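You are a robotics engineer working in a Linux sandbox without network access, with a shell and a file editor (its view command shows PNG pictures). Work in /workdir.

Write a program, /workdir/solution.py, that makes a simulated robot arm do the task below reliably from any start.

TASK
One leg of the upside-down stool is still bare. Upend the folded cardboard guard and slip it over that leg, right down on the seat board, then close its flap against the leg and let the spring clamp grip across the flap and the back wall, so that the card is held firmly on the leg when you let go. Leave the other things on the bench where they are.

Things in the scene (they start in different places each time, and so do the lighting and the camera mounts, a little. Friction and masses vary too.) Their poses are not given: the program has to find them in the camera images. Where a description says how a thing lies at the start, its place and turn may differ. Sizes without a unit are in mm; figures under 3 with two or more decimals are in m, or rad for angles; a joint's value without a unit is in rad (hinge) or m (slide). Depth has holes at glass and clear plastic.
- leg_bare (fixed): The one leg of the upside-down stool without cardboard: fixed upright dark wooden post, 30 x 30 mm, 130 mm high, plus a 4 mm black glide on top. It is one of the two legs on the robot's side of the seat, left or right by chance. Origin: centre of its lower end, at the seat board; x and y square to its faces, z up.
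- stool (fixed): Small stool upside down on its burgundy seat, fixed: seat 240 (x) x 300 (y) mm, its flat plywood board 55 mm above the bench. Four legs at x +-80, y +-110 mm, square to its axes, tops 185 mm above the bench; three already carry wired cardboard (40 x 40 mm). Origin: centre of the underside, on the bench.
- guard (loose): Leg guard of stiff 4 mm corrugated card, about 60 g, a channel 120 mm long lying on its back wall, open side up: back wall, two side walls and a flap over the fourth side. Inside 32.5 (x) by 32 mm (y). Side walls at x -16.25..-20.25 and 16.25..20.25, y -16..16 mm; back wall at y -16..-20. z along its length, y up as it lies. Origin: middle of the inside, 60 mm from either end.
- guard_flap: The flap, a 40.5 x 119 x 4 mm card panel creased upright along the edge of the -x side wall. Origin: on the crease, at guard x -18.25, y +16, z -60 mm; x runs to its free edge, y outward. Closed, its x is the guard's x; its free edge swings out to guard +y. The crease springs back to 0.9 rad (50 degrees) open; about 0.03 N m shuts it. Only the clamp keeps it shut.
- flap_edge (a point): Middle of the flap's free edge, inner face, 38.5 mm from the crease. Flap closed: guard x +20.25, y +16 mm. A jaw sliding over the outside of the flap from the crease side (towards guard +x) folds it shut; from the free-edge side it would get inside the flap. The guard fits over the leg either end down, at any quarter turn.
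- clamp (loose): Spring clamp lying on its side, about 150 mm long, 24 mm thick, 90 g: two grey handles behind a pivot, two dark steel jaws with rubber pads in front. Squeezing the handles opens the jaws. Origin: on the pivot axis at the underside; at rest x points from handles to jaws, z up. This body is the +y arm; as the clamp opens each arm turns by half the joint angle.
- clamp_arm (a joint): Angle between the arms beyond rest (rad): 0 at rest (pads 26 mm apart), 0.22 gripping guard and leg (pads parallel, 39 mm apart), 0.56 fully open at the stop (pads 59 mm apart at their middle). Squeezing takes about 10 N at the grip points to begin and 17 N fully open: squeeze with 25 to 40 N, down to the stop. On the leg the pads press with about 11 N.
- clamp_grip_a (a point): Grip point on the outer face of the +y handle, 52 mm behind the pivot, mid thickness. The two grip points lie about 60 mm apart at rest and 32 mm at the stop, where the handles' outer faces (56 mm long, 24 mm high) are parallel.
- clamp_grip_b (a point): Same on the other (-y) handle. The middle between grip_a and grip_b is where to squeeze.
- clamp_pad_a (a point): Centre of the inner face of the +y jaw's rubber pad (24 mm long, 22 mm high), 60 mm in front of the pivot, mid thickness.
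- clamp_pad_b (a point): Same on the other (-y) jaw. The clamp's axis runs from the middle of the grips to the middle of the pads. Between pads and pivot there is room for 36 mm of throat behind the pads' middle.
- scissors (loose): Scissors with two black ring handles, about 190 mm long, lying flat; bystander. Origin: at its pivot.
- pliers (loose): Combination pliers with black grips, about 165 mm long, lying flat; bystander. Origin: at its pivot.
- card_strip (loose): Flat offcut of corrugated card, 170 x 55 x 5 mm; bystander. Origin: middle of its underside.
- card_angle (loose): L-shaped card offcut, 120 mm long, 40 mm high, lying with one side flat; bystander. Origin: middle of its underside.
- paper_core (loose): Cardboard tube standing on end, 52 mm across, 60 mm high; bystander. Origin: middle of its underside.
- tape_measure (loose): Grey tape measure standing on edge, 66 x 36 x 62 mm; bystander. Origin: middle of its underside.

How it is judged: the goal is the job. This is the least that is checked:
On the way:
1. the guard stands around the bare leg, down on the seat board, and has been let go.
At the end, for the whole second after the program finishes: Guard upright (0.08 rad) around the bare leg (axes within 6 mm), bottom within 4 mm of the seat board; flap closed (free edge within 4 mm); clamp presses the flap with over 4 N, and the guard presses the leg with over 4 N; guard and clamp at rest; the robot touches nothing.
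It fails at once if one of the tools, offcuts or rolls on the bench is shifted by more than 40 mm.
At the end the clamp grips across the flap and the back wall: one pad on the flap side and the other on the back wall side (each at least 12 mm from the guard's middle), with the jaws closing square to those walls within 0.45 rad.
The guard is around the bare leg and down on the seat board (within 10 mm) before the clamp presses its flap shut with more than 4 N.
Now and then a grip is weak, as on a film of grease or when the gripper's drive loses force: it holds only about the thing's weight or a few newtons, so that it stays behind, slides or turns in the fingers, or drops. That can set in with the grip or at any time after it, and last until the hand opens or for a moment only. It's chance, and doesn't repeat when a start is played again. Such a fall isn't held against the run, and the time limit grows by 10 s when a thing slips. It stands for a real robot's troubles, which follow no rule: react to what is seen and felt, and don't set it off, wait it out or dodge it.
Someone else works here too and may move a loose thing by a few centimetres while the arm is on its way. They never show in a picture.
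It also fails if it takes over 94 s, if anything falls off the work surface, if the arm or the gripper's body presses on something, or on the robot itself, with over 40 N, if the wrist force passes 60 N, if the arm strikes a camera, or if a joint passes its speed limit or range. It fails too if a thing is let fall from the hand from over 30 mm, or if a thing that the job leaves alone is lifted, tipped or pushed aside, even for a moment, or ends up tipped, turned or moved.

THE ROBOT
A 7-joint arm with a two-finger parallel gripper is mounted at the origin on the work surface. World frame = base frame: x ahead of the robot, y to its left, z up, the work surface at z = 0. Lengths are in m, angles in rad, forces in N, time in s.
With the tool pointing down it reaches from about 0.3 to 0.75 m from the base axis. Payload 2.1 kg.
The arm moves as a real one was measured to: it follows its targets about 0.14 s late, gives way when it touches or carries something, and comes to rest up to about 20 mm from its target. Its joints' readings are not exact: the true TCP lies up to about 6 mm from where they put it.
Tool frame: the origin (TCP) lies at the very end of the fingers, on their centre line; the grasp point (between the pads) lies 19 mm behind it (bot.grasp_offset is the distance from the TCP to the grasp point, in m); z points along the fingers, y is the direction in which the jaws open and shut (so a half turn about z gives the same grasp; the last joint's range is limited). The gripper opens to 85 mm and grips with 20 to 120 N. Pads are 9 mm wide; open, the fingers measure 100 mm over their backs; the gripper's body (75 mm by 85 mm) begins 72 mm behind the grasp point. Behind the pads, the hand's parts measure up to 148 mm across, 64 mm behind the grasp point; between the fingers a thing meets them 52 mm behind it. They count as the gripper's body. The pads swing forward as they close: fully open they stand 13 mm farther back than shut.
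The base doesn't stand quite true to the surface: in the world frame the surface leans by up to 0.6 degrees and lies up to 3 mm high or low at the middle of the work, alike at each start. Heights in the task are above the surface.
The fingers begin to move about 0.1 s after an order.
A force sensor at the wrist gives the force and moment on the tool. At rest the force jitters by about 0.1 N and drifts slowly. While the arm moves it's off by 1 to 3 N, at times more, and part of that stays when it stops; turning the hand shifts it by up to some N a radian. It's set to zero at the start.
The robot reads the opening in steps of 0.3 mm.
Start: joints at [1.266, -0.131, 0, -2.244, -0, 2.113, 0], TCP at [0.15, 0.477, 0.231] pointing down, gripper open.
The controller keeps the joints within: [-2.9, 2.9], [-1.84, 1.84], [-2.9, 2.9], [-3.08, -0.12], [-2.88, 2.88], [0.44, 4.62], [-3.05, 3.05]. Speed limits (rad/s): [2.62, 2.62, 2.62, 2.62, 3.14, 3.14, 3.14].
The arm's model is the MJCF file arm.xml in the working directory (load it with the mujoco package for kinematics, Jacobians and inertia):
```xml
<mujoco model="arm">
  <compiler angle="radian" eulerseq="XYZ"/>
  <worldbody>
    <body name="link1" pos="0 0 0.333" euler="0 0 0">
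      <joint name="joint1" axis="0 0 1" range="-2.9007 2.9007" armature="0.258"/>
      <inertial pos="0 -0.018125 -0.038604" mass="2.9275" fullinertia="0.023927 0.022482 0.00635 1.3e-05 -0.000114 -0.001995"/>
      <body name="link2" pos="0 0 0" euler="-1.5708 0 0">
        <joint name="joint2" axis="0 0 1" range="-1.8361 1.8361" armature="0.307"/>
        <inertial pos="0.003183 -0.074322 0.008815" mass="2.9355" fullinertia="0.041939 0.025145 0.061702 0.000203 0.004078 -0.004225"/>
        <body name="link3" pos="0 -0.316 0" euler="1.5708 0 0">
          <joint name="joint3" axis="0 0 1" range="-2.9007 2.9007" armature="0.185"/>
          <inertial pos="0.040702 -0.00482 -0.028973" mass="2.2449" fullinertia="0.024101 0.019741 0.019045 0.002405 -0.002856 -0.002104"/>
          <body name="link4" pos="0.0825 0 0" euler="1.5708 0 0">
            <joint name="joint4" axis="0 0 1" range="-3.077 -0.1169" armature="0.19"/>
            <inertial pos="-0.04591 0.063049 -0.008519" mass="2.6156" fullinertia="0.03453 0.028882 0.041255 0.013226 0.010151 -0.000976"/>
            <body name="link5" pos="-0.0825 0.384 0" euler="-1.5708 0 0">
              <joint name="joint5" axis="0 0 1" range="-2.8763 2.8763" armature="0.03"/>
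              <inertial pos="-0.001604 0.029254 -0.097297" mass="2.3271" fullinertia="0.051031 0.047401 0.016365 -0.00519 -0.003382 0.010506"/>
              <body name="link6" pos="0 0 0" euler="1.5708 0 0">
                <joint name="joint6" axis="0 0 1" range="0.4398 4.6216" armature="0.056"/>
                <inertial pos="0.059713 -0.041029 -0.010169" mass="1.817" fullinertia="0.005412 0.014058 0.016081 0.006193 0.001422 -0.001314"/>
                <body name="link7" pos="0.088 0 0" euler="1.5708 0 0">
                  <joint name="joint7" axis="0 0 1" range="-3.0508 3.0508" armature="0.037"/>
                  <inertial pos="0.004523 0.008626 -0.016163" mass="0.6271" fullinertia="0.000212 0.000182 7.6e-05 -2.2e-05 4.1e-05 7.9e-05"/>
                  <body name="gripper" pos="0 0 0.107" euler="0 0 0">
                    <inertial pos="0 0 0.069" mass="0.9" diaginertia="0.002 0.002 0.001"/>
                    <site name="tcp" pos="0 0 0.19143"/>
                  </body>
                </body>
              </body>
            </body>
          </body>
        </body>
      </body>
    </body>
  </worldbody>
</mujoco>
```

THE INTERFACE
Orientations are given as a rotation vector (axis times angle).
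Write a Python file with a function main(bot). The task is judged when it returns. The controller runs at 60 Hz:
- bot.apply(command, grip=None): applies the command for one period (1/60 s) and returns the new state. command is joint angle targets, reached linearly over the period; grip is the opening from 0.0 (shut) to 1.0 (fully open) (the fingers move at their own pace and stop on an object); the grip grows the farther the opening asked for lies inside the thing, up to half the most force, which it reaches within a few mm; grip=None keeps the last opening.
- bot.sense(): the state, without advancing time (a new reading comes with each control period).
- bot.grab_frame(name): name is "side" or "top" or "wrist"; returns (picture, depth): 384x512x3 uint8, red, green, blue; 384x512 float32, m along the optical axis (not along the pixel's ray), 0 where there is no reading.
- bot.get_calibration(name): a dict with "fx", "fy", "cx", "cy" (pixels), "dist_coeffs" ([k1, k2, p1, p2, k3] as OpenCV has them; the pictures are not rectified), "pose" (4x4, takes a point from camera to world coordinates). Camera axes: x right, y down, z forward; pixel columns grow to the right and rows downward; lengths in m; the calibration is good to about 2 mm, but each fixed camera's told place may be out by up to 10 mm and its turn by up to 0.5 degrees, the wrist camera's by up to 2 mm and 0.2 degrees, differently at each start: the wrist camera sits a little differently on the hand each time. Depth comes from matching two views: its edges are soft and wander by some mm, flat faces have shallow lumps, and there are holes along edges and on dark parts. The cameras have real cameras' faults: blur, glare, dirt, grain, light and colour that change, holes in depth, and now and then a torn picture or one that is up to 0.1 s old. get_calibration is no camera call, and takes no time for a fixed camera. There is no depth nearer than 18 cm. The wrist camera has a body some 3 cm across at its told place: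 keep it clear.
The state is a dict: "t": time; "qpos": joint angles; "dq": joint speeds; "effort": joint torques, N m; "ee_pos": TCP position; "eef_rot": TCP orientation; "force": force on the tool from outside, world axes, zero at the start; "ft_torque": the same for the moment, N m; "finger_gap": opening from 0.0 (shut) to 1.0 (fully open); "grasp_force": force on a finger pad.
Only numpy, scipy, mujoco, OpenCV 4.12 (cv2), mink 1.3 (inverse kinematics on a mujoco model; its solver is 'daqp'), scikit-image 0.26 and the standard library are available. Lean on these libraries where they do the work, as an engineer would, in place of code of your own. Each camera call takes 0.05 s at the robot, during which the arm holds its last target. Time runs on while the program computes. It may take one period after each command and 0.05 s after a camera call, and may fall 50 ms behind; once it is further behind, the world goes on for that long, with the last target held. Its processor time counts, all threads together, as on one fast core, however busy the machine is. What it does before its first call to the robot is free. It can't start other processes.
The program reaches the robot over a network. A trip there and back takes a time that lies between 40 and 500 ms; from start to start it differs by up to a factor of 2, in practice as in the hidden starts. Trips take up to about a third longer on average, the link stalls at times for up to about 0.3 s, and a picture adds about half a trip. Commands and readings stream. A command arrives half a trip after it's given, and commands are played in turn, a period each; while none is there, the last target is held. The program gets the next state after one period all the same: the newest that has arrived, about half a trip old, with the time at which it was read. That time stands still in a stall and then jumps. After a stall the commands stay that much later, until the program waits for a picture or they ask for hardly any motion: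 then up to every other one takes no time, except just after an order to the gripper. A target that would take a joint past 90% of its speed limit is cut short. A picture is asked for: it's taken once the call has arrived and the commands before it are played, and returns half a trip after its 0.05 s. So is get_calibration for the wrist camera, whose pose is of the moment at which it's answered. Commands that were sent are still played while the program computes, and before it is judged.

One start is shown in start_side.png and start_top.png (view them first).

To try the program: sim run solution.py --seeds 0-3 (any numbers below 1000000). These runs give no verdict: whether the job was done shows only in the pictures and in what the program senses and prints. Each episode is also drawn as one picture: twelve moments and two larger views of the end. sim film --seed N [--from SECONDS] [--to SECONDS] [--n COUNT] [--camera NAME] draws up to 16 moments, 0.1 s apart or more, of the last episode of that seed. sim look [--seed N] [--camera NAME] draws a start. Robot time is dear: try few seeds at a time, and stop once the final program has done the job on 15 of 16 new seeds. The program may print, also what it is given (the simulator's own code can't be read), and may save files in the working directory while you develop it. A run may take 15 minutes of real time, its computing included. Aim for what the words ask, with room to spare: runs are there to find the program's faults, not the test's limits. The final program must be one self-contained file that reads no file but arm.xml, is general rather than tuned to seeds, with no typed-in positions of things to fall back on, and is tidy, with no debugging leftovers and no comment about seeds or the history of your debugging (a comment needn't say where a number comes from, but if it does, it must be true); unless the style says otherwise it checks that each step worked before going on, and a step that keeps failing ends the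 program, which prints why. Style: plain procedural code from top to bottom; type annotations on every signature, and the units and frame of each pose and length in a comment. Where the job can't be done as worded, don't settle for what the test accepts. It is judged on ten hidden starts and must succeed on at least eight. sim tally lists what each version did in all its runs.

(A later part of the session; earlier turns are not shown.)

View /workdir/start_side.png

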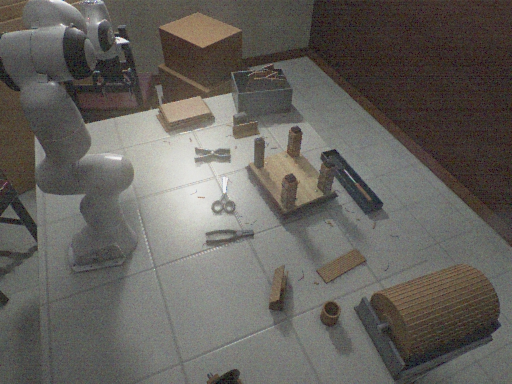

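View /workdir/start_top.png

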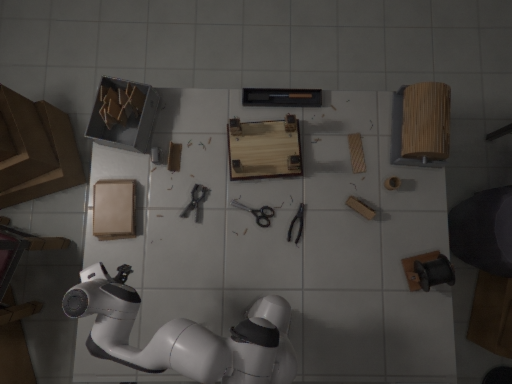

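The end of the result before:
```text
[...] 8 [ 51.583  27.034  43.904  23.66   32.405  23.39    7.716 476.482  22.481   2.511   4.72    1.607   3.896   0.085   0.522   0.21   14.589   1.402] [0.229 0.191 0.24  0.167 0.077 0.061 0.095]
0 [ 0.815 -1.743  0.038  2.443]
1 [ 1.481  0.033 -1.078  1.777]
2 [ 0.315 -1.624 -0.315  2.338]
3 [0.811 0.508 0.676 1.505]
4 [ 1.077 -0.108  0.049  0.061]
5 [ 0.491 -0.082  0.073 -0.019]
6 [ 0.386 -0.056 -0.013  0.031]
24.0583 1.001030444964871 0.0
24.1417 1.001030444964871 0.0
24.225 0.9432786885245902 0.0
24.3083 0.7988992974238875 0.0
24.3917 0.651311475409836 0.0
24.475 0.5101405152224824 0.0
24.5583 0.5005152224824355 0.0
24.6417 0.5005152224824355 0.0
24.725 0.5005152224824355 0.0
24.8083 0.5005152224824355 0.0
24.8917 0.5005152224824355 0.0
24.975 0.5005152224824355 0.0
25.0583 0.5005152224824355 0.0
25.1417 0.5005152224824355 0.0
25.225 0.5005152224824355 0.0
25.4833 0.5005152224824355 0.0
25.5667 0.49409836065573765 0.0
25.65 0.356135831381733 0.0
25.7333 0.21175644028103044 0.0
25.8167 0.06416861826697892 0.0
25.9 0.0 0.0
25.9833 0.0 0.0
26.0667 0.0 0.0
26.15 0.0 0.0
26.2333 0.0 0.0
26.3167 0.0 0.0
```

```bash
cd /workdir; cat > dev/v2.py <<'E'
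import pickle,glob,cv2,numpy as np
np.set_printoptions(precision=4,suppress=True,linewidth=150)
def cloud(F):
    c=F['c'];K=np.array([[c['fx'],0,c['cx']],[0,c['fy'],c['cy']],[0,0,1]])
    uv=np.mgrid[:384,:512][::-1].reshape(2,-1).T.astype('f8')
    r=np.c_[cv2.undistortPoints(uv[:,None],K,c['dist_coeffs'])[:,0],np.ones(len(uv))]
    d=F['dp'].ravel();P=(r*d[:,None])@c['pose'][:3,:3].T+c['pose'][:3,3]
    return P[d>0],K
def ortho(F,z,cx,cy,half,res):
    P,K=cloud(F);n=int(2*half/res);g=np.mgrid[:n,:n]
    W=np.stack([cx+half-g[0]*res,cy+half-g[1]*res,np.full((n,n),z)],-1).reshape(-1,3);T=F['c']['pose']
    uv=cv2.projectPoints((W-T[:3,3])@T[:3,:3],np.zeros(3),np.zeros(3),K,F['c']['dist_coeffs'])[0].reshape(n,n,2).astype('f4')
    return cv2.remap(F['im'][...,::-1].copy(),uv,None,cv2.INTER_CUBIC)
if __name__=='__main__':
  out=[]
  for k,f in enumerate(sorted(glob.glob('data/ex*'))):
    log,fr=pickle.load(open(f,'rb'));row=[]
    for ids in ([0],[1],[5,6,7,8]):
        H=np.full((280,480),-1.)
        for i in ids:
            P,_=cloud(fr[i]);u=((.8-P[:,0])/.0025).astype(int);v=((.6-P[:,1])/.0025).astype(int);ok=(u>=0)&(u<280)&(v>=0)&(v<480)
            np.maximum.at(H,(u[ok],v[ok]),P[ok,2])
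        if len(ids)==1:H=cv2.dilate(H,np.ones((2,2)))
        c=cv2.applyColorMap(np.clip((H+.01)/.1*255,0,255).astype('u1'),cv2.COLORMAP_TURBO);c[H<-.5]=0;row.append(c)
    out.append(np.hstack(row))
    for i in range(2,11):
        P,_=cloud(fr[i]);P=P[abs(P[:,2])<.012]
        for it in range(4):
            A=np.c_[P[:,0]-.45,P[:,1],np.ones(len(P))];x=np.linalg.lstsq(A,P[:,2])[0];r=P[:,2]-A@x;P=P[abs(r)<2.5*r.std()]
        print(k,i,x,r.std())
    if k==0: cv2.imwrite('pics/b1.png',np.hstack([cv2.convertScaleAbs(ortho(fr[i],.024,.42,.22,.1,.00025),alpha=1.8) for i in (3,4)]))
  cv2.imwrite('pics/b0.png',np.vstack(out))
E
python dev/v2.py
```

View /workdir/pics/b0.png

View /workdir/pics/b1.png

```text
0 2 [-0.     -0.0048  0.0006] 0.0008263972551429006
0 3 [ 0.0001 -0.0047  0.0009] 0.0008065967634592612
0 4 [ 0.0012 -0.006   0.0017] 0.000686943989693268
0 5 [-0.0006 -0.0041  0.0006] 0.0009451455144140119
0 6 [-0.0005 -0.0029  0.0005] 0.0009625854088924462
0 7 [-0.0001 -0.0016  0.0006] 0.0009613749211878017
0 8 [ 0.0005 -0.0009  0.0008] 0.0009363014758984284
0 9 [ 0.0006 -0.0016  0.0009] 0.000799293664626004
0 10 [ 0.0025 -0.0055  0.0017] 0.0006845990239253653
1 2 [-0.0026 -0.005   0.0018] 0.0008230434998619172
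1 3 [-0.001  -0.0023  0.002 ] 0.000800516076836406
1 4 [ 0.0003 -0.0036  0.0022] 0.0006859709812264738
1 5 [-0.0016 -0.0016  0.0023] 0.000933104878516414
1 6 [-0.0016 -0.0005  0.0027] 0.0009469711881108815
1 7 [-0.0013  0.0007  0.0032] 0.0009533789114010748
1 8 [-0.0006  0.0016  0.0039] 0.0009258990908557839
1 9 [-0.0002  0.0008  0.0034] 0.000788777050581286
1 10 [ 0.0018 -0.0031  0.0034] 0.0006870511523111266
```

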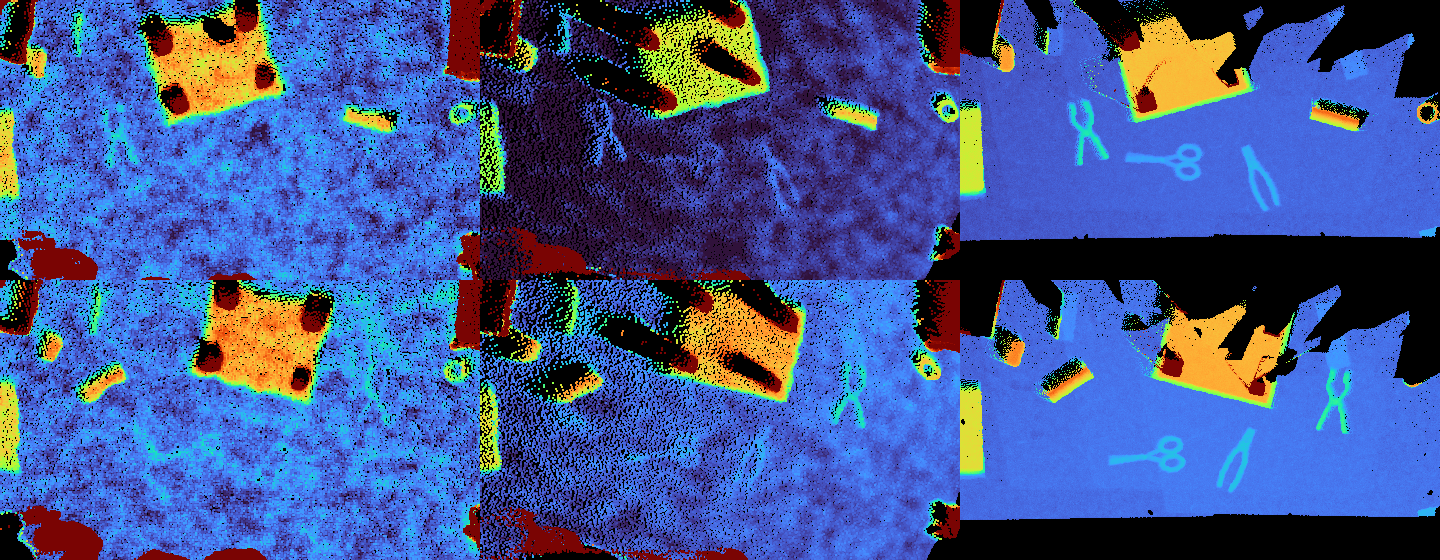

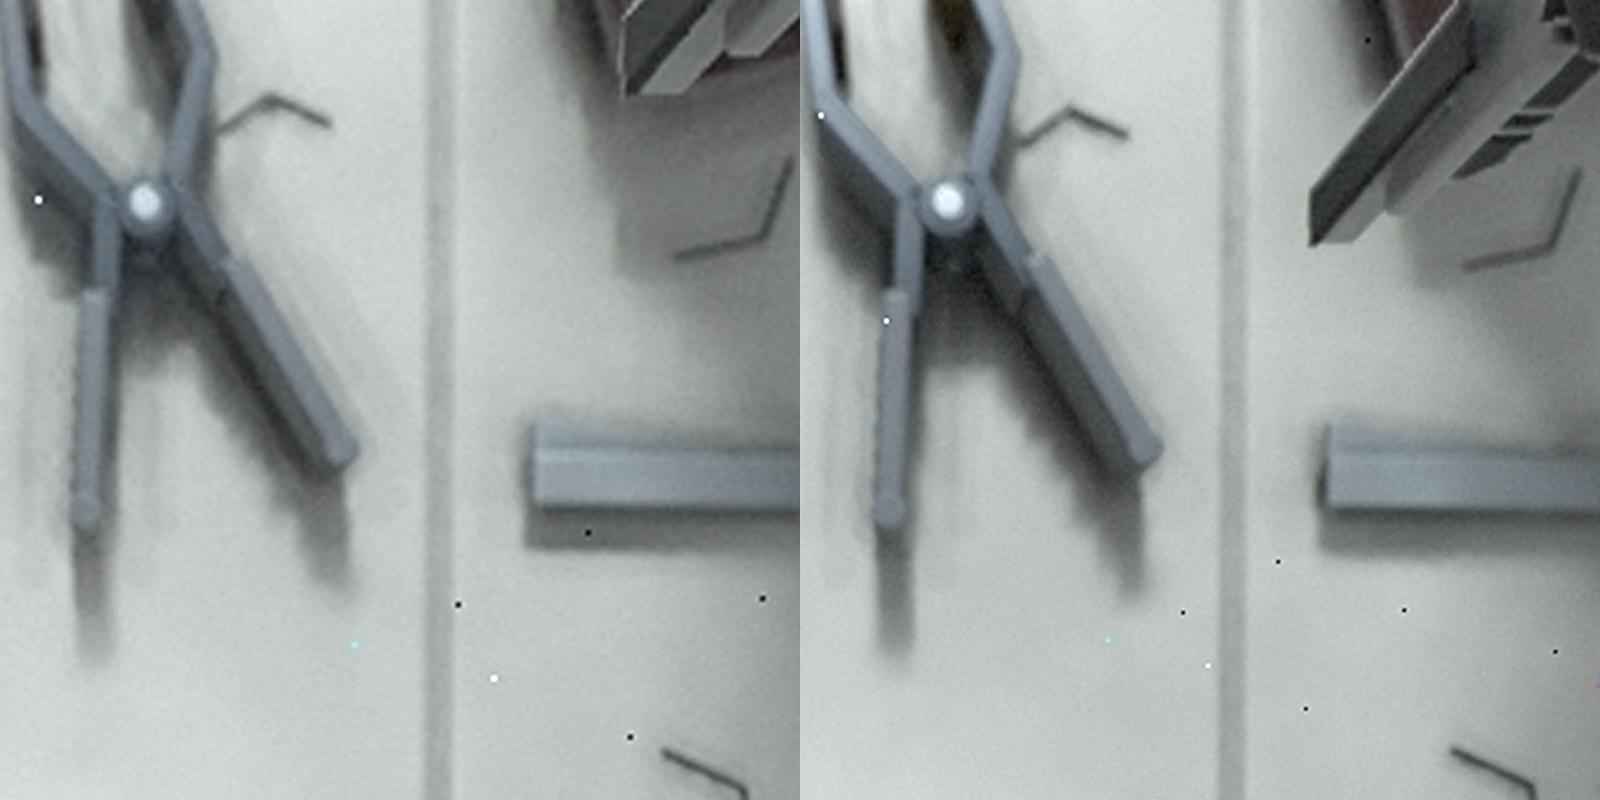

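```bash
cd /workdir; cat > dev/reach.py <<'E'
import numpy as np, mujoco, mink, time
from scipy.spatial.transform import Rotation as Ro
np.set_printoptions(precision=2,suppress=True,linewidth=150)
M=mujoco.MjModel.from_xml_path('arm.xml'); cfg=mink.Configuration(M)
ft=mink.FrameTask('tcp','site',1.0,0.3,lm_damping=0.1)
pt=mink.PostureTask(M,np.array([.3,.3,1,.5,.7,.5,.7])*.003)
lim=[mink.ConfigurationLimit(M,min_distance_from_limits=.12)]
mid=np.array([0,0,0,-2,0,2.2,0]);pt.set_target(mid)
def ik(T,q,n=40):
    cfg.update(q);ft.set_target(mink.SE3.from_matrix(T))
    for i in range(n):
        v=mink.solve_ik(cfg,[ft,pt],1.,'daqp',damping=1e-4,limits=lim);cfg.integrate_inplace(v*min(1,.5/abs(v).max()),1.)
    e=ft.compute_error(cfg);return cfg.q.copy(),np.linalg.norm(e[:3])+.3*np.linalg.norm(e[3:])
def best(T):
    o=[]
    for q7 in(-2,0,2):
        q=mid.copy()*1.;q[0]=np.arctan2(T[1,3],T[0,3]);q[6]=q7;q,e=ik(T,q);o.append((e*100+np.linalg.norm(q-mid)*.1,e,q))
    return min(o,key=lambda a:a[0])[1:]
def tool(p,z,cam):
    T=np.eye(4);T[:3,2]=z;T[:3,0]=-np.array(cam);T[:3,1]=np.cross(T[:3,2],T[:3,0]);T[:3,3]=p+.0187*np.array(z);return T
up=np.array([0,0,1.]);a=np.radians(45);t=time.time()
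for p in([.5,-.35,.02],[.42,.27,.02]):
  for yaw in range(0,360,30):
    d=np.array([np.cos(np.radians(yaw)),np.sin(np.radians(yaw)),0])
    e,q=best(tool(np.array(p)-.035*d,d*np.sin(a)-up*np.cos(a),d*np.cos(a)+up*np.sin(a)));print('pick',p,yaw,round(e,4),q)
for p in([.52,-.13],[.52,.13]):
  for yaw in (70,90,110,160,180,200,250,270,290):
    f=np.array([np.cos(np.radians(yaw)),np.sin(np.radians(yaw)),0])
    for z in(.15,.3):
        e,q=best(tool(np.r_[p,z],-f*np.sin(a)-up*np.cos(a),f*np.cos(a)-up*np.sin(a)));print('place',p,yaw,z,round(e,4),q)
for yaw in range(-30,100,15):
    d=np.array([np.cos(np.radians(yaw)),np.sin(np.radians(yaw)),0])
    e,q=best(tool(np.array([.52,-.12,.12])-.11*d,-up,d));print('clamp',yaw,round(e,4),q)
print(time.time()-t)
E
python dev/reach.py
```

```text
pick [0.5, -0.35, 0.02] 0 0.0001 [-0.79  0.43  0.04 -2.29  1.92  2.61  0.57]
pick [0.5, -0.35, 0.02] 30 0.0 [-0.98  0.56  0.08 -2.06  1.18  2.33  0.73]
pick [0.5, -0.35, 0.02] 60 0.0 [-0.98  0.79  0.05 -1.62  0.72  1.94  0.73]
pick [0.5, -0.35, 0.02] 90 0.0001 [-0.89  1.15  0.05 -0.94  0.44  1.46  0.62]
pick [0.5, -0.35, 0.02] 120 0.0487 [-0.79  1.48  0.22 -0.3   0.04  1.07  0.38]
pick [0.5, -0.35, 0.02] 150 0.0673 [-0.57  1.48 -0.05 -0.26 -0.    1.04 -0.08]
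pick [0.5, -0.35, 0.02] 180 0.0312 [-0.38  1.46 -0.22 -0.36 -0.12  1.12 -0.51]
pick [0.5, -0.35, 0.02] 210 0.0001 [-0.25  1.01 -0.11 -1.22 -0.48  1.65 -0.68]
pick [0.5, -0.35, 0.02] 240 0.0 [-0.17  0.71 -0.14 -1.8  -0.8   2.1  -0.77]
pick [0.5, -0.35, 0.02] 270 0.0 [-0.17  0.51 -0.19 -2.17 -1.35  2.48 -0.71]
pick [0.5, -0.35, 0.02] 300 0.0001 [-0.45  0.41 -0.07 -2.3  -2.22  2.7  -0.45]
pick [0.5, -0.35, 0.02] 330 0.0002 [-0.03  0.47 -0.53 -2.33  2.76  2.72  0.53]
pick [0.42, 0.27, 0.02] 0 0.0001 [ 0.71  0.24  0.06 -2.62 -2.09  2.52 -0.36]
pick [0.42, 0.27, 0.02] 30 0.0001 [-0.27  0.93  0.85 -2.82  0.34  4.37  2.43]
pick [0.42, 0.27, 0.02] 60 0.0001 [ 0.39  0.22  0.02 -2.63  2.26  2.57  0.31]
pick [0.42, 0.27, 0.02] 90 0.0001 [ 0.15  0.33  0.09 -2.46  1.43  2.4   0.5 ]
pick [0.42, 0.27, 0.02] 120 0.0 [ 0.1   0.5   0.09 -2.15  0.85  2.14  0.57]
pick [0.42, 0.27, 0.02] 150 0.0 [ 0.19  0.71  0.07 -1.76  0.49  1.83  0.5 ]
pick [0.42, 0.27, 0.02] 180 0.0 [ 0.35  0.89  0.06 -1.4   0.23  1.55  0.32]
pick [0.42, 0.27, 0.02] 210 0.0001 [ 0.53  0.99  0.04 -1.2  -0.    1.41  0.04]
pick [0.42, 0.27, 0.02] 240 0.0 [ 0.71  0.92  0.02 -1.34 -0.24  1.5  -0.24]
pick [0.42, 0.27, 0.02] 270 0.0 [ 0.85  0.74  0.02 -1.69 -0.5   1.75 -0.44]
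pick [0.42, 0.27, 0.02] 300 0.0 [ 0.96  0.54 -0.01 -2.08 -0.81  2.06 -0.55]
pick [0.42, 0.27, 0.02] 330 0.0 [ 0.94  0.36 -0.02 -2.42 -1.32  2.34 -0.52]
place [0.52, -0.13] 70 0.15 0.0001 [ 0.27  0.35 -0.22 -2.01 -0.68  1.91  2.35]
place [0.52, -0.13] 70 0.3 0.0001 [ 0.16  0.15 -0.07 -1.88 -0.69  1.62  2.19]
place [0.52, -0.13] 90 0.15 0.0001 [ 0.17  0.2  -0.11 -2.24 -0.94  2.12  2.28]
place [0.52, -0.13] 90 0.3 0.0001 [ 0.03 -0.04  0.06 -2.15 -0.83  1.89  2.03]
place [0.52, -0.13] 110 0.15 0.0001 [ 0.01  0.06 -0.02 -2.43 -1.24  2.37  2.21]
place [0.52, -0.13] 110 0.3 0.0001 [-0.16 -0.22  0.18 -2.38 -0.93  2.22  1.81]
place [0.52, -0.13] 160 0.15 0.0 [-0.07  0.09 -0.05 -2.82  0.3   3.7  -0.09]
place [0.52, -0.13] 160 0.3 0.0001 [-0.47 -0.42  0.24 -2.78 -0.09  3.15  0.22]
place [0.52, -0.13] 180 0.15 0.0001 [-0.56  0.13  0.03 -2.75 -0.71  3.71  0.24]
place [0.52, -0.13] 180 0.3 0.0001 [ 0.27 -0.48 -0.59 -2.76 -0.04  3.11 -0.33]
place [0.52, -0.13] 200 0.15 0.0002 [-0.62  0.29 -0.09 -2.43 -1.52  3.83  0.62]
place [0.52, -0.13] 200 0.3 0.0001 [ 0.62 -0.66 -1.02 -2.66 -0.05  2.87 -0.76]
place [0.52, -0.13] 250 0.15 0.0001 [-0.64  0.25  0.09 -2.15  0.85  2.02 -2.31]
place [0.52, -0.13] 250 0.3 0.0001 [-0.5   0.04 -0.09 -2.04  0.78  1.77 -2.1 ]
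place [0.52, -0.13] 270 0.15 0.0001 [-0.73  0.41  0.21 -1.9   0.6   1.81 -2.39]
place [0.52, -0.13] 270 0.3 0.0001 [-0.62  0.23  0.06 -1.77  0.63  1.52 -2.26]
place [0.52, -0.13] 290 0.15 0.0001 [-0.76  0.58  0.32 -1.65  0.35  1.61 -2.48]
place [0.52, -0.13] 290 0.3 0.0001 [-0.7   0.43  0.24 -1.48  0.43  1.31 -2.39]
place [0.52, 0.13] 70 0.15 0.0001 [ 0.76  0.58 -0.32 -1.65 -0.35  1.61  2.48]
place [0.52, 0.13] 70 0.3 0.0001 [ 0.7   0.43 -0.24 -1.48 -0.43  1.31  2.39]
place [0.52, 0.13] 90 0.15 0.0001 [ 0.73  0.41 -0.21 -1.9  -0.6   1.81  2.39]
place [0.52, 0.13] 90 0.3 0.0001 [ 0.62  0.23 -0.06 -1.77 -0.63  1.52  2.26]
place [0.52, 0.13] 110 0.15 0.0001 [ 0.64  0.25 -0.09 -2.15 -0.85  2.02  2.31]
place [0.52, 0.13] 110 0.3 0.0001 [ 0.5   0.04  0.09 -2.04 -0.78  1.77  2.1 ]
place [0.52, 0.13] 160 0.15 0.0002 [ 0.62  0.29  0.09 -2.43  1.52  3.83 -0.62]
place [0.52, 0.13] 160 0.3 0.0001 [-0.62 -0.66  1.02 -2.66  0.05  2.87  0.76]
place [0.52, 0.13] 180 0.15 0.0001 [ 0.56  0.13 -0.03 -2.75  0.71  3.71 -0.24]
place [0.52, 0.13] 180 0.3 0.0001 [-0.27 -0.48  0.59 -2.76  0.04  3.11  0.33]
place [0.52, 0.13] 200 0.15 0.0 [ 0.07  0.09  0.05 -2.82 -0.3   3.7   0.09]
place [0.52, 0.13] 200 0.3 0.0001 [ 0.47 -0.42 -0.24 -2.78  0.09  3.15 -0.22]
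place [0.52, 0.13] 250 0.15 0.0001 [-0.01  0.06  0.02 -2.43  1.24  2.37 -2.21]
place [0.52, 0.13] 250 0.3 0.0001 [ 0.16 -0.22 -0.18 -2.38  0.93  2.22 -1.81]
place [0.52, 0.13] 270 0.15 0.0001 [-0.17  0.2   0.11 -2.24  0.94  2.12 -2.28]
place [0.52, 0.13] 270 0.3 0.0001 [-0.03 -0.04 -0.06 -2.15  0.83  1.89 -2.03]
place [0.52, 0.13] 290 0.15 0.0001 [-0.27  0.35  0.22 -2.01  0.68  1.91 -2.35]
place [0.52, 0.13] 290 0.3 0.0001 [-0.16  0.15  0.07 -1.88  0.69  1.62 -2.19]
clamp -30 0.0001 [ 0.03 -0.12 -0.19 -2.61 -0.04  2.49 -2.74]
clamp -15 0.0003 [ 0.57 -0.19 -0.81 -2.63 -0.23  2.48 -2.93]
clamp 0 0.0001 [-0.43 -0.13  0.14 -2.62  0.03  2.5   2.83]
clamp 15 0.0001 [-0.43 -0.09  0.08 -2.58  0.01  2.49  2.53]
clamp 30 0.0001 [-0.4  -0.04  0.01 -2.52  0.    2.48  2.23]
clamp 45 0.0001 [-0.37  0.03 -0.05 -2.44  0.    2.46  1.93]
clamp 60 0.0001 [-0.33  0.1  -0.1  -2.34  0.02  2.44  1.65]
clamp 75 0.0 [-0.3   0.17 -0.13 -2.24  0.03  2.41  1.38]
clamp 90 0.0 [-0.29  0.24 -0.13 -2.14  0.05  2.38  1.12]
1.375927448272705
```

```bash
cd /workdir; cat > dev/ident2.py <<'E'
import pickle,glob,numpy as np,mujoco,sys
from scipy.signal import savgol_filter
np.set_printoptions(precision=3,suppress=True,linewidth=150)
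m=mujoco.MjModel.from_xml_path('arm.xml'); d=mujoco.MjData(m)
for f in sys.argv[1:]:
  log=pickle.load(open(f,'rb'))[0]
  S=[l[1] for l in log];t=np.array([s['t'] for s in S]);k=np.r_[True,np.diff(t)>0];S=[s for s,a in zip(S,k) if a]
  Q=np.array([s['qpos'] for s in S]);V=np.array([s['dq'] for s in S]);E=np.array([s['effort'] for s in S])
  A=savgol_filter(V,7,2,deriv=1,delta=1/60,axis=0);R=[];G=[]
  for q,v,a in zip(Q,V,A):
    d.qpos[:]=q;d.qvel[:]=v;d.qacc[:]=a;mujoco.mj_inverse(m,d);R.append(d.qfrc_inverse.copy());G.append(d.qfrc_bias.copy())
  R=E-np.array(R);G=np.array(G)
  for j in range(7):
    o=[]
    for lo,hi in((-9,-.3),(-.3,-.05),(-.05,-.008),(.008,.05),(.05,.3),(.3,9)):
        k=(V[:,j]>lo)&(V[:,j]<hi)
        o.append('%5.2f[%5.2f %5.2f]'%tuple(np.percentile(R[k,j],[50,15,85])) if k.sum()>3 else ' '*18)
    print(j+1,*o)
E
python dev/ident2.py data/ex*
```

```text
1 -0.14[-0.20 -0.12] -0.58[-0.83 -0.36] -0.66[-1.05 -0.39]  0.73[ 0.68  1.24]  0.68[ 0.64  0.71]                   
2 -2.59[-2.62 -2.58] -2.63[-2.68 -2.60] -2.63[-2.68 -2.53]  0.43[ 0.24  0.53]  0.43[ 0.21  0.53]  0.52[ 0.51  0.54]
3 -0.00[-0.02  0.03] -0.31[-0.58 -0.16] -0.70[-0.93 -0.35]                                                         
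4                    -0.12[-0.23 -0.05] -0.04[-0.20  0.04]  1.61[ 1.58  1.64]  1.55[ 1.48  1.67]                   
5                    -1.01[-1.03 -1.00] -1.02[-1.04 -1.01]  1.12[ 1.11  1.13]  1.10[ 1.09  1.12]  1.08[ 1.07  1.09]
6 -0.39[-0.40 -0.38] -0.39[-0.40 -0.38] -0.42[-0.45 -0.39]  0.59[ 0.50  0.60]  0.53[ 0.50  0.60]                   
7 -0.39[-0.40 -0.38] -0.39[-0.40 -0.38] -0.39[-0.40 -0.38]  0.39[ 0.38  0.40]  0.38[ 0.35  0.39]  0.33[ 0.32  0.35]
1 -0.15[-0.19 -0.12] -0.57[-0.85 -0.37] -0.71[-1.05 -0.41]  0.73[ 0.68  0.85]  0.68[ 0.66  0.70]                   
2 -2.61[-2.62 -2.59] -2.64[-2.67 -2.60] -2.63[-2.68 -2.53]  0.32[ 0.25  0.53]  0.44[ 0.21  0.53]  0.52[ 0.51  0.54]
3 -0.00[-0.01  0.02] -0.31[-0.58 -0.16] -0.71[-0.93 -0.33]                                                         
4                    -0.11[-0.24 -0.04] -0.04[-0.21  0.03]  1.61[ 1.59  1.63]  1.54[ 1.47  1.67]                   
5                    -1.01[-1.03 -1.00] -1.03[-1.05 -1.01]  1.12[ 1.11  1.13]  1.10[ 1.09  1.12]  1.08[ 1.07  1.09]
6 -0.39[-0.40 -0.38] -0.39[-0.40 -0.38] -0.42[-0.45 -0.39]  0.58[ 0.51  0.60]  0.52[ 0.50  0.60]                   
7 -0.39[-0.40 -0.38] -0.39[-0.40 -0.38] -0.39[-0.40 -0.38]  0.39[ 0.38  0.40]  0.38[ 0.34  0.39]  0.33[ 0.32  0.36]
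```

```bash
cd /workdir; cat > dev/p1_head.py <<'E'
"""Slip the cardboard guard over the stool's bare leg and hold it there with the spring clamp.

Lengths are in m, angles in rad, forces in N, torques in N m and times in s. A pose is a 4x4 matrix
that takes points from the frame it names into the world frame, unless a comment names another.
A shape is a list of boxes, each (pose in the thing's own frame, half sizes along the box's axes).
"""
from collections.abc import Callable
from types import SimpleNamespace
from typing import Any, NoReturn

import cv2
import mink
import mujoco
import numpy as np
from scipy import ndimage
from scipy.interpolate import CubicSpline
from scipy.optimize import least_squares
from scipy.spatial.transform import Rotation

Array = np.ndarray
Shape = list[tuple[Array, Array]]
Record = SimpleNamespace

cv2.setNumThreads(1)
MODEL = mujoco.MjModel.from_xml_path("arm.xml")
DATA = mujoco.MjData(MODEL)
PERIOD = 1 / 60  # s
UP = np.array([0.0, 0.0, 1.0])  # world frame

# The arm's controller and joints, fitted to logged torques. Per joint, then per axis at the flange.
JOINT_STIFFNESS = np.array([40.0, 30, 50, 25, 35, 25, 10])  # N m/rad
JOINT_DAMPING = np.array([4.0, 6, 5, 5, 3, 2, 1])  # N m s/rad
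FLANGE_STIFFNESS = np.array([400.0, 400, 400, 15, 15, 15])  # N/m, N m/rad
FLANGE_DAMPING = np.array([37.0, 37, 37, 2, 2, 2])  # N s/m, N m s/rad
FRICTION = np.array([0.7, 1.45, 0.6, 0.8, 1.04, 0.46, 0.37])  # N m
TORQUE_BIAS = np.array([0.0, -1.1, 0, 0.76, 0.05, 0.08, 0])  # N m
CRUISE = np.array([1.3, 1.1, 1.3, 1.3, 1.9, 1.9, 2.2])  # rad/s, peak joint speeds
EASY_POSTURE = np.array([0.0, 0, 0, -2.0, 0, 2.2, 0])  # rad

JAW_SPAN = 0.085  # m between the open fingers
GRASP_DEPTH = 0.0187  # m from the TCP back to the grasp point
# Balls around the hand: centre x, y, z in the tool frame, and radius (m).
HAND_BALLS = np.array([
    [0, 0.045, -0.025, 0.012], [0, -0.045, -0.025, 0.012], [0, 0.05, -0.08, 0.026],
    [0, -0.05, -0.08, 0.026], [0, 0, -0.115, 0.045], [0, 0, -0.165, 0.045], [0, 0, -0.22, 0.055],
    [0, 0, -0.29, 0.06], [-0.076, -0.018, -0.171, 0.025]])

BOARD_HEIGHT = 0.055  # m above the bench
LEG_HEIGHT = 0.130  # m above the board, without the glide
GUARD_HALF = 0.060  # m, half the guard's length
FLAP_OPEN = 0.9  # rad
CLAMP_OPEN = 0.56  # rad
CLAMP_SHUT = 0.22  # rad, gripping guard and leg
CLAMP_GRIP = np.array([-0.052, 0.0, 0.012])  # m, clamp frame: where to squeeze
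CLAMP_PADS = np.array([0.060, 0.0, 0.012])  # m, clamp frame: midway between the pads

MAP_CORNER = np.array([0.2, -0.7])  # m, world x, y of the height map's first cell
MAP_CELL = 0.004  # m
MAP_SIZE = (175, 350)


def give_up(reason: str) -> NoReturn:
    """End the program; main prints the reason."""
    raise RuntimeError(reason)


# ---------------------------------------------------------------- poses and shapes

def pose(position: Any = (0, 0, 0), rotvec: Any = (0, 0, 0)) -> Array:
    """Pose from a position (m) and a rotation vector (rad), both in the parent frame."""
    result = np.eye(4)
    result[:3, :3] = cv2.Rodrigues(np.array(rotvec, float))[0]
    result[:3, 3] = position
    return result


def pose_from_axes(position: Array, x_axis: Array, z_axis: Array) -> Array:
    """Pose from a position (m) and two unit axes at right angles, all in the parent frame."""
    result = pose(position)
    result[:3, :3] = np.column_stack([x_axis, np.cross(z_axis, x_axis), z_axis])
    return result


def inverse(frame: Array) -> Array:
    """Pose of the parent in the given frame."""
    return np.linalg.inv(frame)


def transform(frame: Array, points: Any) -> Array:
    """Points (m) taken from the given frame into its parent."""
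    return np.asarray(points) @ frame[:3, :3].T + frame[:3, 3]


def turn_of(frame: Array) -> Array:
    """Rotation vector (rad) of a pose, in its parent frame."""
    return Rotation.from_matrix(frame[:3, :3]).as_rotvec()


def raised(frame: Array, height: float) -> Array:
    """World pose moved up by height (m)."""
    return pose(height * UP) @ frame


def box(centre: Any, half: Any, turn: float = 0.0) -> tuple[Array, Array]:
    """Box from its centre and half sizes (m) and its turn about z (rad), in the thing's frame."""
    return pose(centre, (0, 0, turn)), np.array(half, float)


def guard_shape(flap: float = FLAP_OPEN) -> Shape:
    """The guard in its own frame (m), with the flap open by the given angle (rad)."""
    crease = pose((-0.01825, 0.016, 0), (0, 0, flap))
    return [box((0, -0.018, 0), (0.02025, 0.002, GUARD_HALF)),
            box((-0.01825, 0, 0), (0.002, 0.016, GUARD_HALF)),
            box((0.01825, 0, 0), (0.002, 0.016, GUARD_HALF)),
            box(transform(crease, (0.01825, 0.002, 0)), (0.02025, 0.002, 0.0595), flap)]


def clamp_shape(opening: float = 0.0) -> Shape:
    """The clamp about its pivot, x along its axis (m), opened by the given angle (rad)."""
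    # Bars of the +y side at rest: end, end, width, and the sense in which opening turns them.
    bars = [((-0.020, 0.0175), (-0.075, 0.0333), 0.008, 1), ((0, 0.009), (-0.020, 0.0175), 0.006, 1),
            ((0, 0.009), (0.031, 0.024), 0.006, 1), ((0.031, 0.024), (0.049, 0.022), 0.006, 1),
            ((0.0485, 0.0193), (0.0725, 0.0167), 0.010, 1)]
    shape = [box((0, 0, 0.012), (0.008, 0.008, 0.012))]
    for side in (1, -1):
        for start, end, width, _ in bars:
            (x, y), (dx, dy) = np.add(start, end) / 2, np.subtract(end, start)
            frame, half = box((x, side * y, 0.012), (np.hypot(dx, dy) / 2, width / 2, 0.012),
                              side * np.arctan2(dy, dx))
            shape.append((pose(rotvec=(0, 0, side * opening / 2)) @ frame, half))
    return shape


def leg_shape() -> Shape:
    """The bare leg in its own frame (m)."""
    return [box((0, 0, LEG_HEIGHT / 2), (0.015, 0.015, LEG_HEIGHT / 2))]


def stool_shape(bare_side: int) -> Shape:
    """The stool in its own frame (m); the near leg on the side +1 (left) or -1 is the bare one."""
    shape = [box((0, 0, BOARD_HEIGHT / 2), (0.12, 0.15, BOARD_HEIGHT / 2))]
    for x in (-1, 1):
        for y in (-1, 1):
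            half = 0.015 if (x, y) == (-1, bare_side) else 0.020
            shape.append(box((0.08 * x, 0.11 * y, BOARD_HEIGHT + LEG_HEIGHT / 2),
                             (half, half, LEG_HEIGHT / 2)))
    return shape


E
cat > dev/p2_arm.py <<'E'
# ---------------------------------------------------------------- kinematics

def tool_pose(q: Array) -> Array:
    """World pose of the TCP at the joint angles q (rad); leaves DATA at that posture."""
    DATA.qpos[:] = q
    mujoco.mj_kinematics(MODEL, DATA)
    result = pose(DATA.site("tcp").xpos)
    result[:3, :3] = DATA.site("tcp").xmat.reshape(3, 3)
    return result


def solve_ik(goal: Array, start: Array, rest: Array, steps: int) -> tuple[Array, bool]:
    """Joint angles (rad) near rest that put the TCP at the world pose goal, and whether they do."""
    configuration = mink.Configuration(MODEL, start)
    reach = mink.FrameTask("tcp", "site", 1.0, 0.3, lm_damping=0.1)
    reach.set_target(mink.SE3.from_matrix(goal))
    posture = mink.PostureTask(MODEL, 0.002 * np.array([0.3, 0.3, 1, 0.5, 0.7, 0.5, 0.7]))
    posture.set_target(rest)
    limits = [mink.ConfigurationLimit(MODEL, min_distance_from_limits=0.12)]
    for _ in range(steps):
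        change = mink.solve_ik(configuration, [reach, posture], 1.0, "daqp", 1e-5, limits=limits)
        size = np.abs(change).max()
        configuration.integrate_inplace(change * 0.5 / max(size, 0.5), 1.0)
        if size < 2e-4:
            break
    error = reach.compute_error(configuration)
    return configuration.q, np.linalg.norm(error[:3]) < 0.001 and np.linalg.norm(error[3:]) < 0.005


def line_waypoints(q: Array, goal: Array) -> Array | None:
    """Joint waypoints (rad) along a straight line from q to the world TCP pose goal, if it can be run."""
    start = tool_pose(q)
    shift, turn = goal[:3, 3] - start[:3, 3], turn_of(inverse(start) @ goal)
    count = 2 + int(np.linalg.norm(shift) / 0.025 + np.linalg.norm(turn) / 0.15)
    waypoints = [q]
    for share in np.arange(1, count + 1) / count:
        target = pose(share * shift) @ start @ pose(rotvec=share * turn)
        q, reached = solve_ik(target, q, q, 8)
        if not reached or np.abs(q - waypoints[-1]).max() > 0.5:
            return None
        waypoints.append(q)
    return np.array(waypoints)


def postures_for(goal: Array) -> list[Array]:
    """Joint angles (rad) for the world TCP pose goal, found from several turns of the wrist."""
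    found = []
    for wrist in (-2.0, 0.0, 2.0):
        start = EASY_POSTURE + [np.arctan2(goal[1, 3], goal[0, 3]), 0, 0, 0, 0, 0, wrist]
        q, reached = solve_ik(goal, start, EASY_POSTURE, 25)
        if reached and all(np.abs(q - other).max() > 0.3 for other in found):
            found.append(q)
    return found


def strain(q: Array) -> float:
    """Cost of a posture (rad): grows away from the easy posture and steeply near a joint's end."""
    room = np.minimum(q - MODEL.jnt_range[:, 0], MODEL.jnt_range[:, 1] - q)
    return float(0.3 * np.linalg.norm((q - EASY_POSTURE)[1:6]) + 3 * np.maximum(0, 0.4 - room).sum())


def clearance(q: Array, obstacles: Array, held: Array | None = None) -> float:
    """Room (m) between the arm at q and the obstacles, given as tops of columns (world, m).

    held: further balls in the tool frame, laid out like HAND_BALLS.
    """
    balls = HAND_BALLS if held is None else np.vstack([HAND_BALLS, held])
    centres = transform(tool_pose(q), balls[:, :3])
    forearm = np.linspace(DATA.body("link4").xpos, DATA.body("link6").xpos, 4)
    centres, radii = np.vstack([centres, forearm]), np.r_[balls[:, 3], [0.07] * 4]
    offsets = centres[:, None] - obstacles[None]
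    offsets[..., 2] = np.maximum(offsets[..., 2], 0)
    return float((np.sqrt((offsets ** 2).sum(2).min(1)) - radii).min())


# ---------------------------------------------------------------- motion

def connect(bot: Any) -> Record:
    """The record of the arm that the other functions share."""
    before = bot.sense()["t"]
    camera = bot.get_calibration("wrist")  # takes one trip over the network
    state = bot.sense()
    q = np.array(state["qpos"])
    return Record(bot=bot, state=state, q=q, history=[q], trim=np.zeros(7), grip=1.0,
                  lag=int(np.clip(round((state["t"] - before) / PERIOD), 2, 30)) + 1,
                  mount=inverse(tool_pose(q)) @ camera["pose"])  # camera in the tool frame


def tick(arm: Record, q: Array, speed: Array, acceleration: Array, stiff: bool = True) -> None:
    """Command one period of the reference q (rad), its speed and its acceleration.

    The arm is a soft spring with dry friction, so the target is led by the torque the motion needs.
    When stiff, what error remains is trimmed away too; otherwise the arm is left to give way.
    """
    arm.q = q
    arm.history = arm.history[-arm.lag:] + [q]
    error = arm.history[0] - arm.state["qpos"]
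    tool_pose(q)
    mujoco.mj_comPos(MODEL, DATA)
    mujoco.mj_crb(MODEL, DATA)
    jacobian, inertial = np.zeros((6, 7)), np.zeros(7)
    mujoco.mj_jacBody(MODEL, DATA, jacobian[:3], jacobian[3:], MODEL.body("gripper").id)
    mujoco.mj_mulM(MODEL, DATA, inertial, acceleration)
    stiffness = np.diag(JOINT_STIFFNESS) + jacobian.T * FLANGE_STIFFNESS @ jacobian
    damping = np.diag(JOINT_DAMPING) + jacobian.T * FLANGE_DAMPING @ jacobian
    gain = min(1.0, 6 / arm.lag) if stiff else 0.0
    friction = FRICTION * np.clip(speed / 0.01 + gain * np.clip(error / 0.002, -0.9, 0.9), -1, 1)
    if np.abs(speed).max() < 0.3:
        arm.trim += gain * 1.5 * PERIOD * FRICTION * np.clip(error / 0.003, -1, 1)
        arm.trim = np.clip(arm.trim, -FRICTION, FRICTION)
    else:
        arm.trim *= 0.95
    torque = inertial + damping @ speed + friction + TORQUE_BIAS + arm.trim
    target = q + np.linalg.solve(stiffness, torque) + 0.5 * gain * np.clip(error, -0.02, 0.02)
    target = np.clip(target, MODEL.jnt_range[:, 0] + 0.04, MODEL.jnt_range[:, 1] - 0.04)
    arm.state = arm.bot.apply(target, arm.grip)


def hold(arm: Record, duration: float, stiff: bool = True) -> None:
    """Keep the present reference for duration (s)."""
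    for _ in range(round(duration / PERIOD)):
        tick(arm, arm.q, np.zeros(7), np.zeros(7), stiff)


def tool_now(arm: Record) -> Array:
    """World pose of the TCP by the newest joint readings."""
    return tool_pose(arm.state["qpos"])


def settle(arm: Record, tolerance: float, patience: float = 1.2) -> None:
    """Wait until the TCP rests within tolerance (m) of the reference, or patience (s) runs out."""
    goal, calm = tool_pose(arm.q), 0
    for _ in range(round(patience / PERIOD) + arm.lag):
        hold(arm, PERIOD)
        error = inverse(goal) @ tool_now(arm)
        near = np.linalg.norm(error[:3, 3]) < tolerance and np.linalg.norm(turn_of(error)) < 8 * tolerance
        calm = calm + 1 if near and np.abs(arm.state["dq"]).max() < 0.015 else 0
        if calm >= 5:
            return


def follow(arm: Record, waypoints: Array, duration: float, stiff: bool = True,
           stop: Callable[[], bool] | None = None) -> bool:
    """Run smoothly through joint waypoints (rad) in duration (s) or more; False if stop cut it short."""
    spline = CubicSpline(np.linspace(0, 1, len(waypoints)), waypoints)
    span = np.abs(spline(np.linspace(0, 1, 20), 1)).max(0)
    duration = max(duration, 1.875 * (span / CRUISE).max(), np.sqrt(1.6 * span[:4].max()))
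    u = np.linspace(0, 1, int(duration / PERIOD) + 3)
    path = spline(u ** 3 * (10 - 15 * u + 6 * u ** 2))
    speeds = np.gradient(path, PERIOD, axis=0)
    for q, speed, acceleration in zip(path, speeds, np.gradient(speeds, PERIOD, axis=0)):
        tick(arm, q, speed, acceleration, stiff)
        if stop is not None and stop():
            return False
    return True


def move_line(arm: Record, goal: Array, speed: float, stiff: bool = True,
              stop: Callable[[], bool] | None = None) -> bool:
    """Move the TCP straight to the world pose goal at a mean speed (m/s); False if stop cut it short."""
    waypoints = line_waypoints(arm.q, goal)
    if waypoints is None:
        give_up("a straight move is out of the arm's reach")
    distance = np.linalg.norm(goal[:3, 3] - tool_pose(arm.q)[:3, 3])
    return follow(arm, waypoints, 0.25 + distance / speed, stiff, stop)


def travel(arm: Record, goal: Array, obstacles: Array, held: Array | None = None,
           stop: Callable[[], bool] | None = None) -> bool:
    """Swing to the joint angles goal (rad), arching over the obstacles (see clearance)."""
    wanted = min(0.04, 0.8 * clearance(arm.q, obstacles, held), 0.8 * clearance(goal, obstacles, held))
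    share = np.linspace(0, 1, 13)[:, None]
    routes = []
    for arch in (0.0, 0.12, 0.25, 0.4, 0.6):  # rad by which the shoulder leans back midway
        waypoints = arm.q + share * (goal - arm.q) - np.sin(np.pi * share) * arch * np.eye(7)[1]
        routes.append((min(clearance(q, obstacles, held) for q in waypoints[1:-1]), waypoints))
        if routes[-1][0] >= wanted:
            break
    room, waypoints = max(routes, key=lambda route: route[0])
    if room < min(wanted, 0.005):
        give_up("no free way for the arm")
    return follow(arm, waypoints, 0.5, stop=stop)


def finger_gap(arm: Record) -> float:
    """Distance (m) between the finger pads."""
    return arm.state["finger_gap"] * JAW_SPAN


E
cat > dev/fakearm.py <<'E'
import numpy as np,mujoco,collections
exec(open('dev/p1_head.py').read()+open('dev/p2_arm.py').read())
np.set_printoptions(precision=2,suppress=True,linewidth=150)
class Bot:
    def __init__(s,lag,fs=1):
        s.m=mujoco.MjModel.from_xml_path('arm.xml');s.m.opt.timestep=1/600;s.d=mujoco.MjData(s.m);s.m.opt.gravity[:]=0
        s.m.dof_solref[:]=[.004,1];s.m.dof_solimp[:]=[.999,.9999,.001,.5,2]
        s.d.qpos[:]=[1.266,-.131,0,-2.244,0,2.113,0];s.c=collections.deque([s.d.qpos.copy()]*lag);s.t=0;s.lag=lag;s.prev=s.d.qpos.copy();s.fs=fs
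    def sense(s):return dict(t=s.t,qpos=s.d.qpos.copy(),dq=s.d.qvel+np.random.randn(7)*.001)
    def get_calibration(s,n):s.t+=s.lag/60;return dict(pose=np.eye(4))
    def apply(s,c,g):
        s.c.append(c);c=s.c.popleft();m,d=s.m,s.d
        for i in range(10):
            cc=s.prev+(c-s.prev)*(i+1)/10;J=np.zeros((6,7));mujoco.mj_step1(m,d);mujoco.mj_jacBody(m,d,J[:3],J[3:],8)
            F=np.array([.15,1.53,.05,.83,1.07,.48,.39])+np.array([1.,0,1,0,0,0,0])*np.exp(-abs(d.qvel)/.15);m.dof_frictionloss[:]=F*s.fs
            d.qfrc_applied[:]=(np.diag(JOINT_STIFFNESS)+J.T*FLANGE_STIFFNESS@J)@(cc-d.qpos)-(np.diag(JOINT_DAMPING)+J.T*FLANGE_DAMPING@J)@d.qvel-TORQUE_BIAS*1.15
            mujoco.mj_step2(m,d)
        s.prev=c;s.t+=1/60;return s.sense()
a=np.pi/4;f=np.array([0,1.,0]);T=pose_from_axes([.52,.12,.3],-(f-UP)*np.sin(a),-(f+UP)*np.sin(a))
for lag,fs in((3,1),(5,1),(7,1),(5,.85),(5,1.2),(15,1)):
    b=Bot(lag,fs);arm=connect(b);o=[]
    def rep(G):
        t=b.t;settle(arm,.0005);e=(tool_now(arm)-G)[:3,3]*1000;o.append('%.1fs %s %.0f|'%(b.t-t,np.round(e,1),1000*np.linalg.norm(turn_of(inverse(G)@tool_now(arm)))))
    travel(arm,postures_for(T)[0],np.array([[5.,5,0]]));rep(T)
    for dp in([.045,0,0],[.047,.002,0],[.047,.002,-.015]):
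        G=pose(dp)@T;move_line(arm,G,.08);rep(G)
    print(lag,fs,*o)
E
python dev/fakearm.py
```

```text
3 1 1.2s [-0.3  0.3 -0. ] 1| 1.3s [-0.3  0.5 -0.3] 1| 1.3s [-0.2 -0.3  0.3] 1| 0.3s [0.2 0.4 0.2] 1|
5 1 1.3s [-0.3  0.5 -0. ] 1| 0.5s [ 0.3 -0.3 -0.2] 1| 1.3s [-0.2 -0.3  0.4] 1| 1.2s [-0.2 -0.3 -0.1] 1|
7 1 1.3s [-0.4  0.7  0.1] 1| 0.8s [-0.3  0.2  0.3] 2| 1.3s [ 0.2 -0.2 -0.6] 1| 1.3s [0.5 0.2 0.1] 2|
5 0.85 0.1s [-0.1  0.3 -0.2] 1| 0.9s [-0.1  0.1  0.5] 1| 1.3s [ 0.1 -0.1 -0.5] 1| 1.3s [ 0.5 -0.6  0.2] 1|
5 1.2 1.3s [ 0.2  0.2 -0.5] 1| 0.6s [ 0.2 -0.1  0.2] 3| 1.3s [ 0.9 -0.1  0.2] 2| 0.9s [ 0.2 -0.1 -0.4] 1|
15 1 1.5s [-0.8  0.6 -0.2] 2| 1.5s [ 0.6  0.3 -0.1] 2| 1.5s [-1.9 -1.9 -0.1] 3| 1.5s [0.2 0.4 0.4] 4|
```

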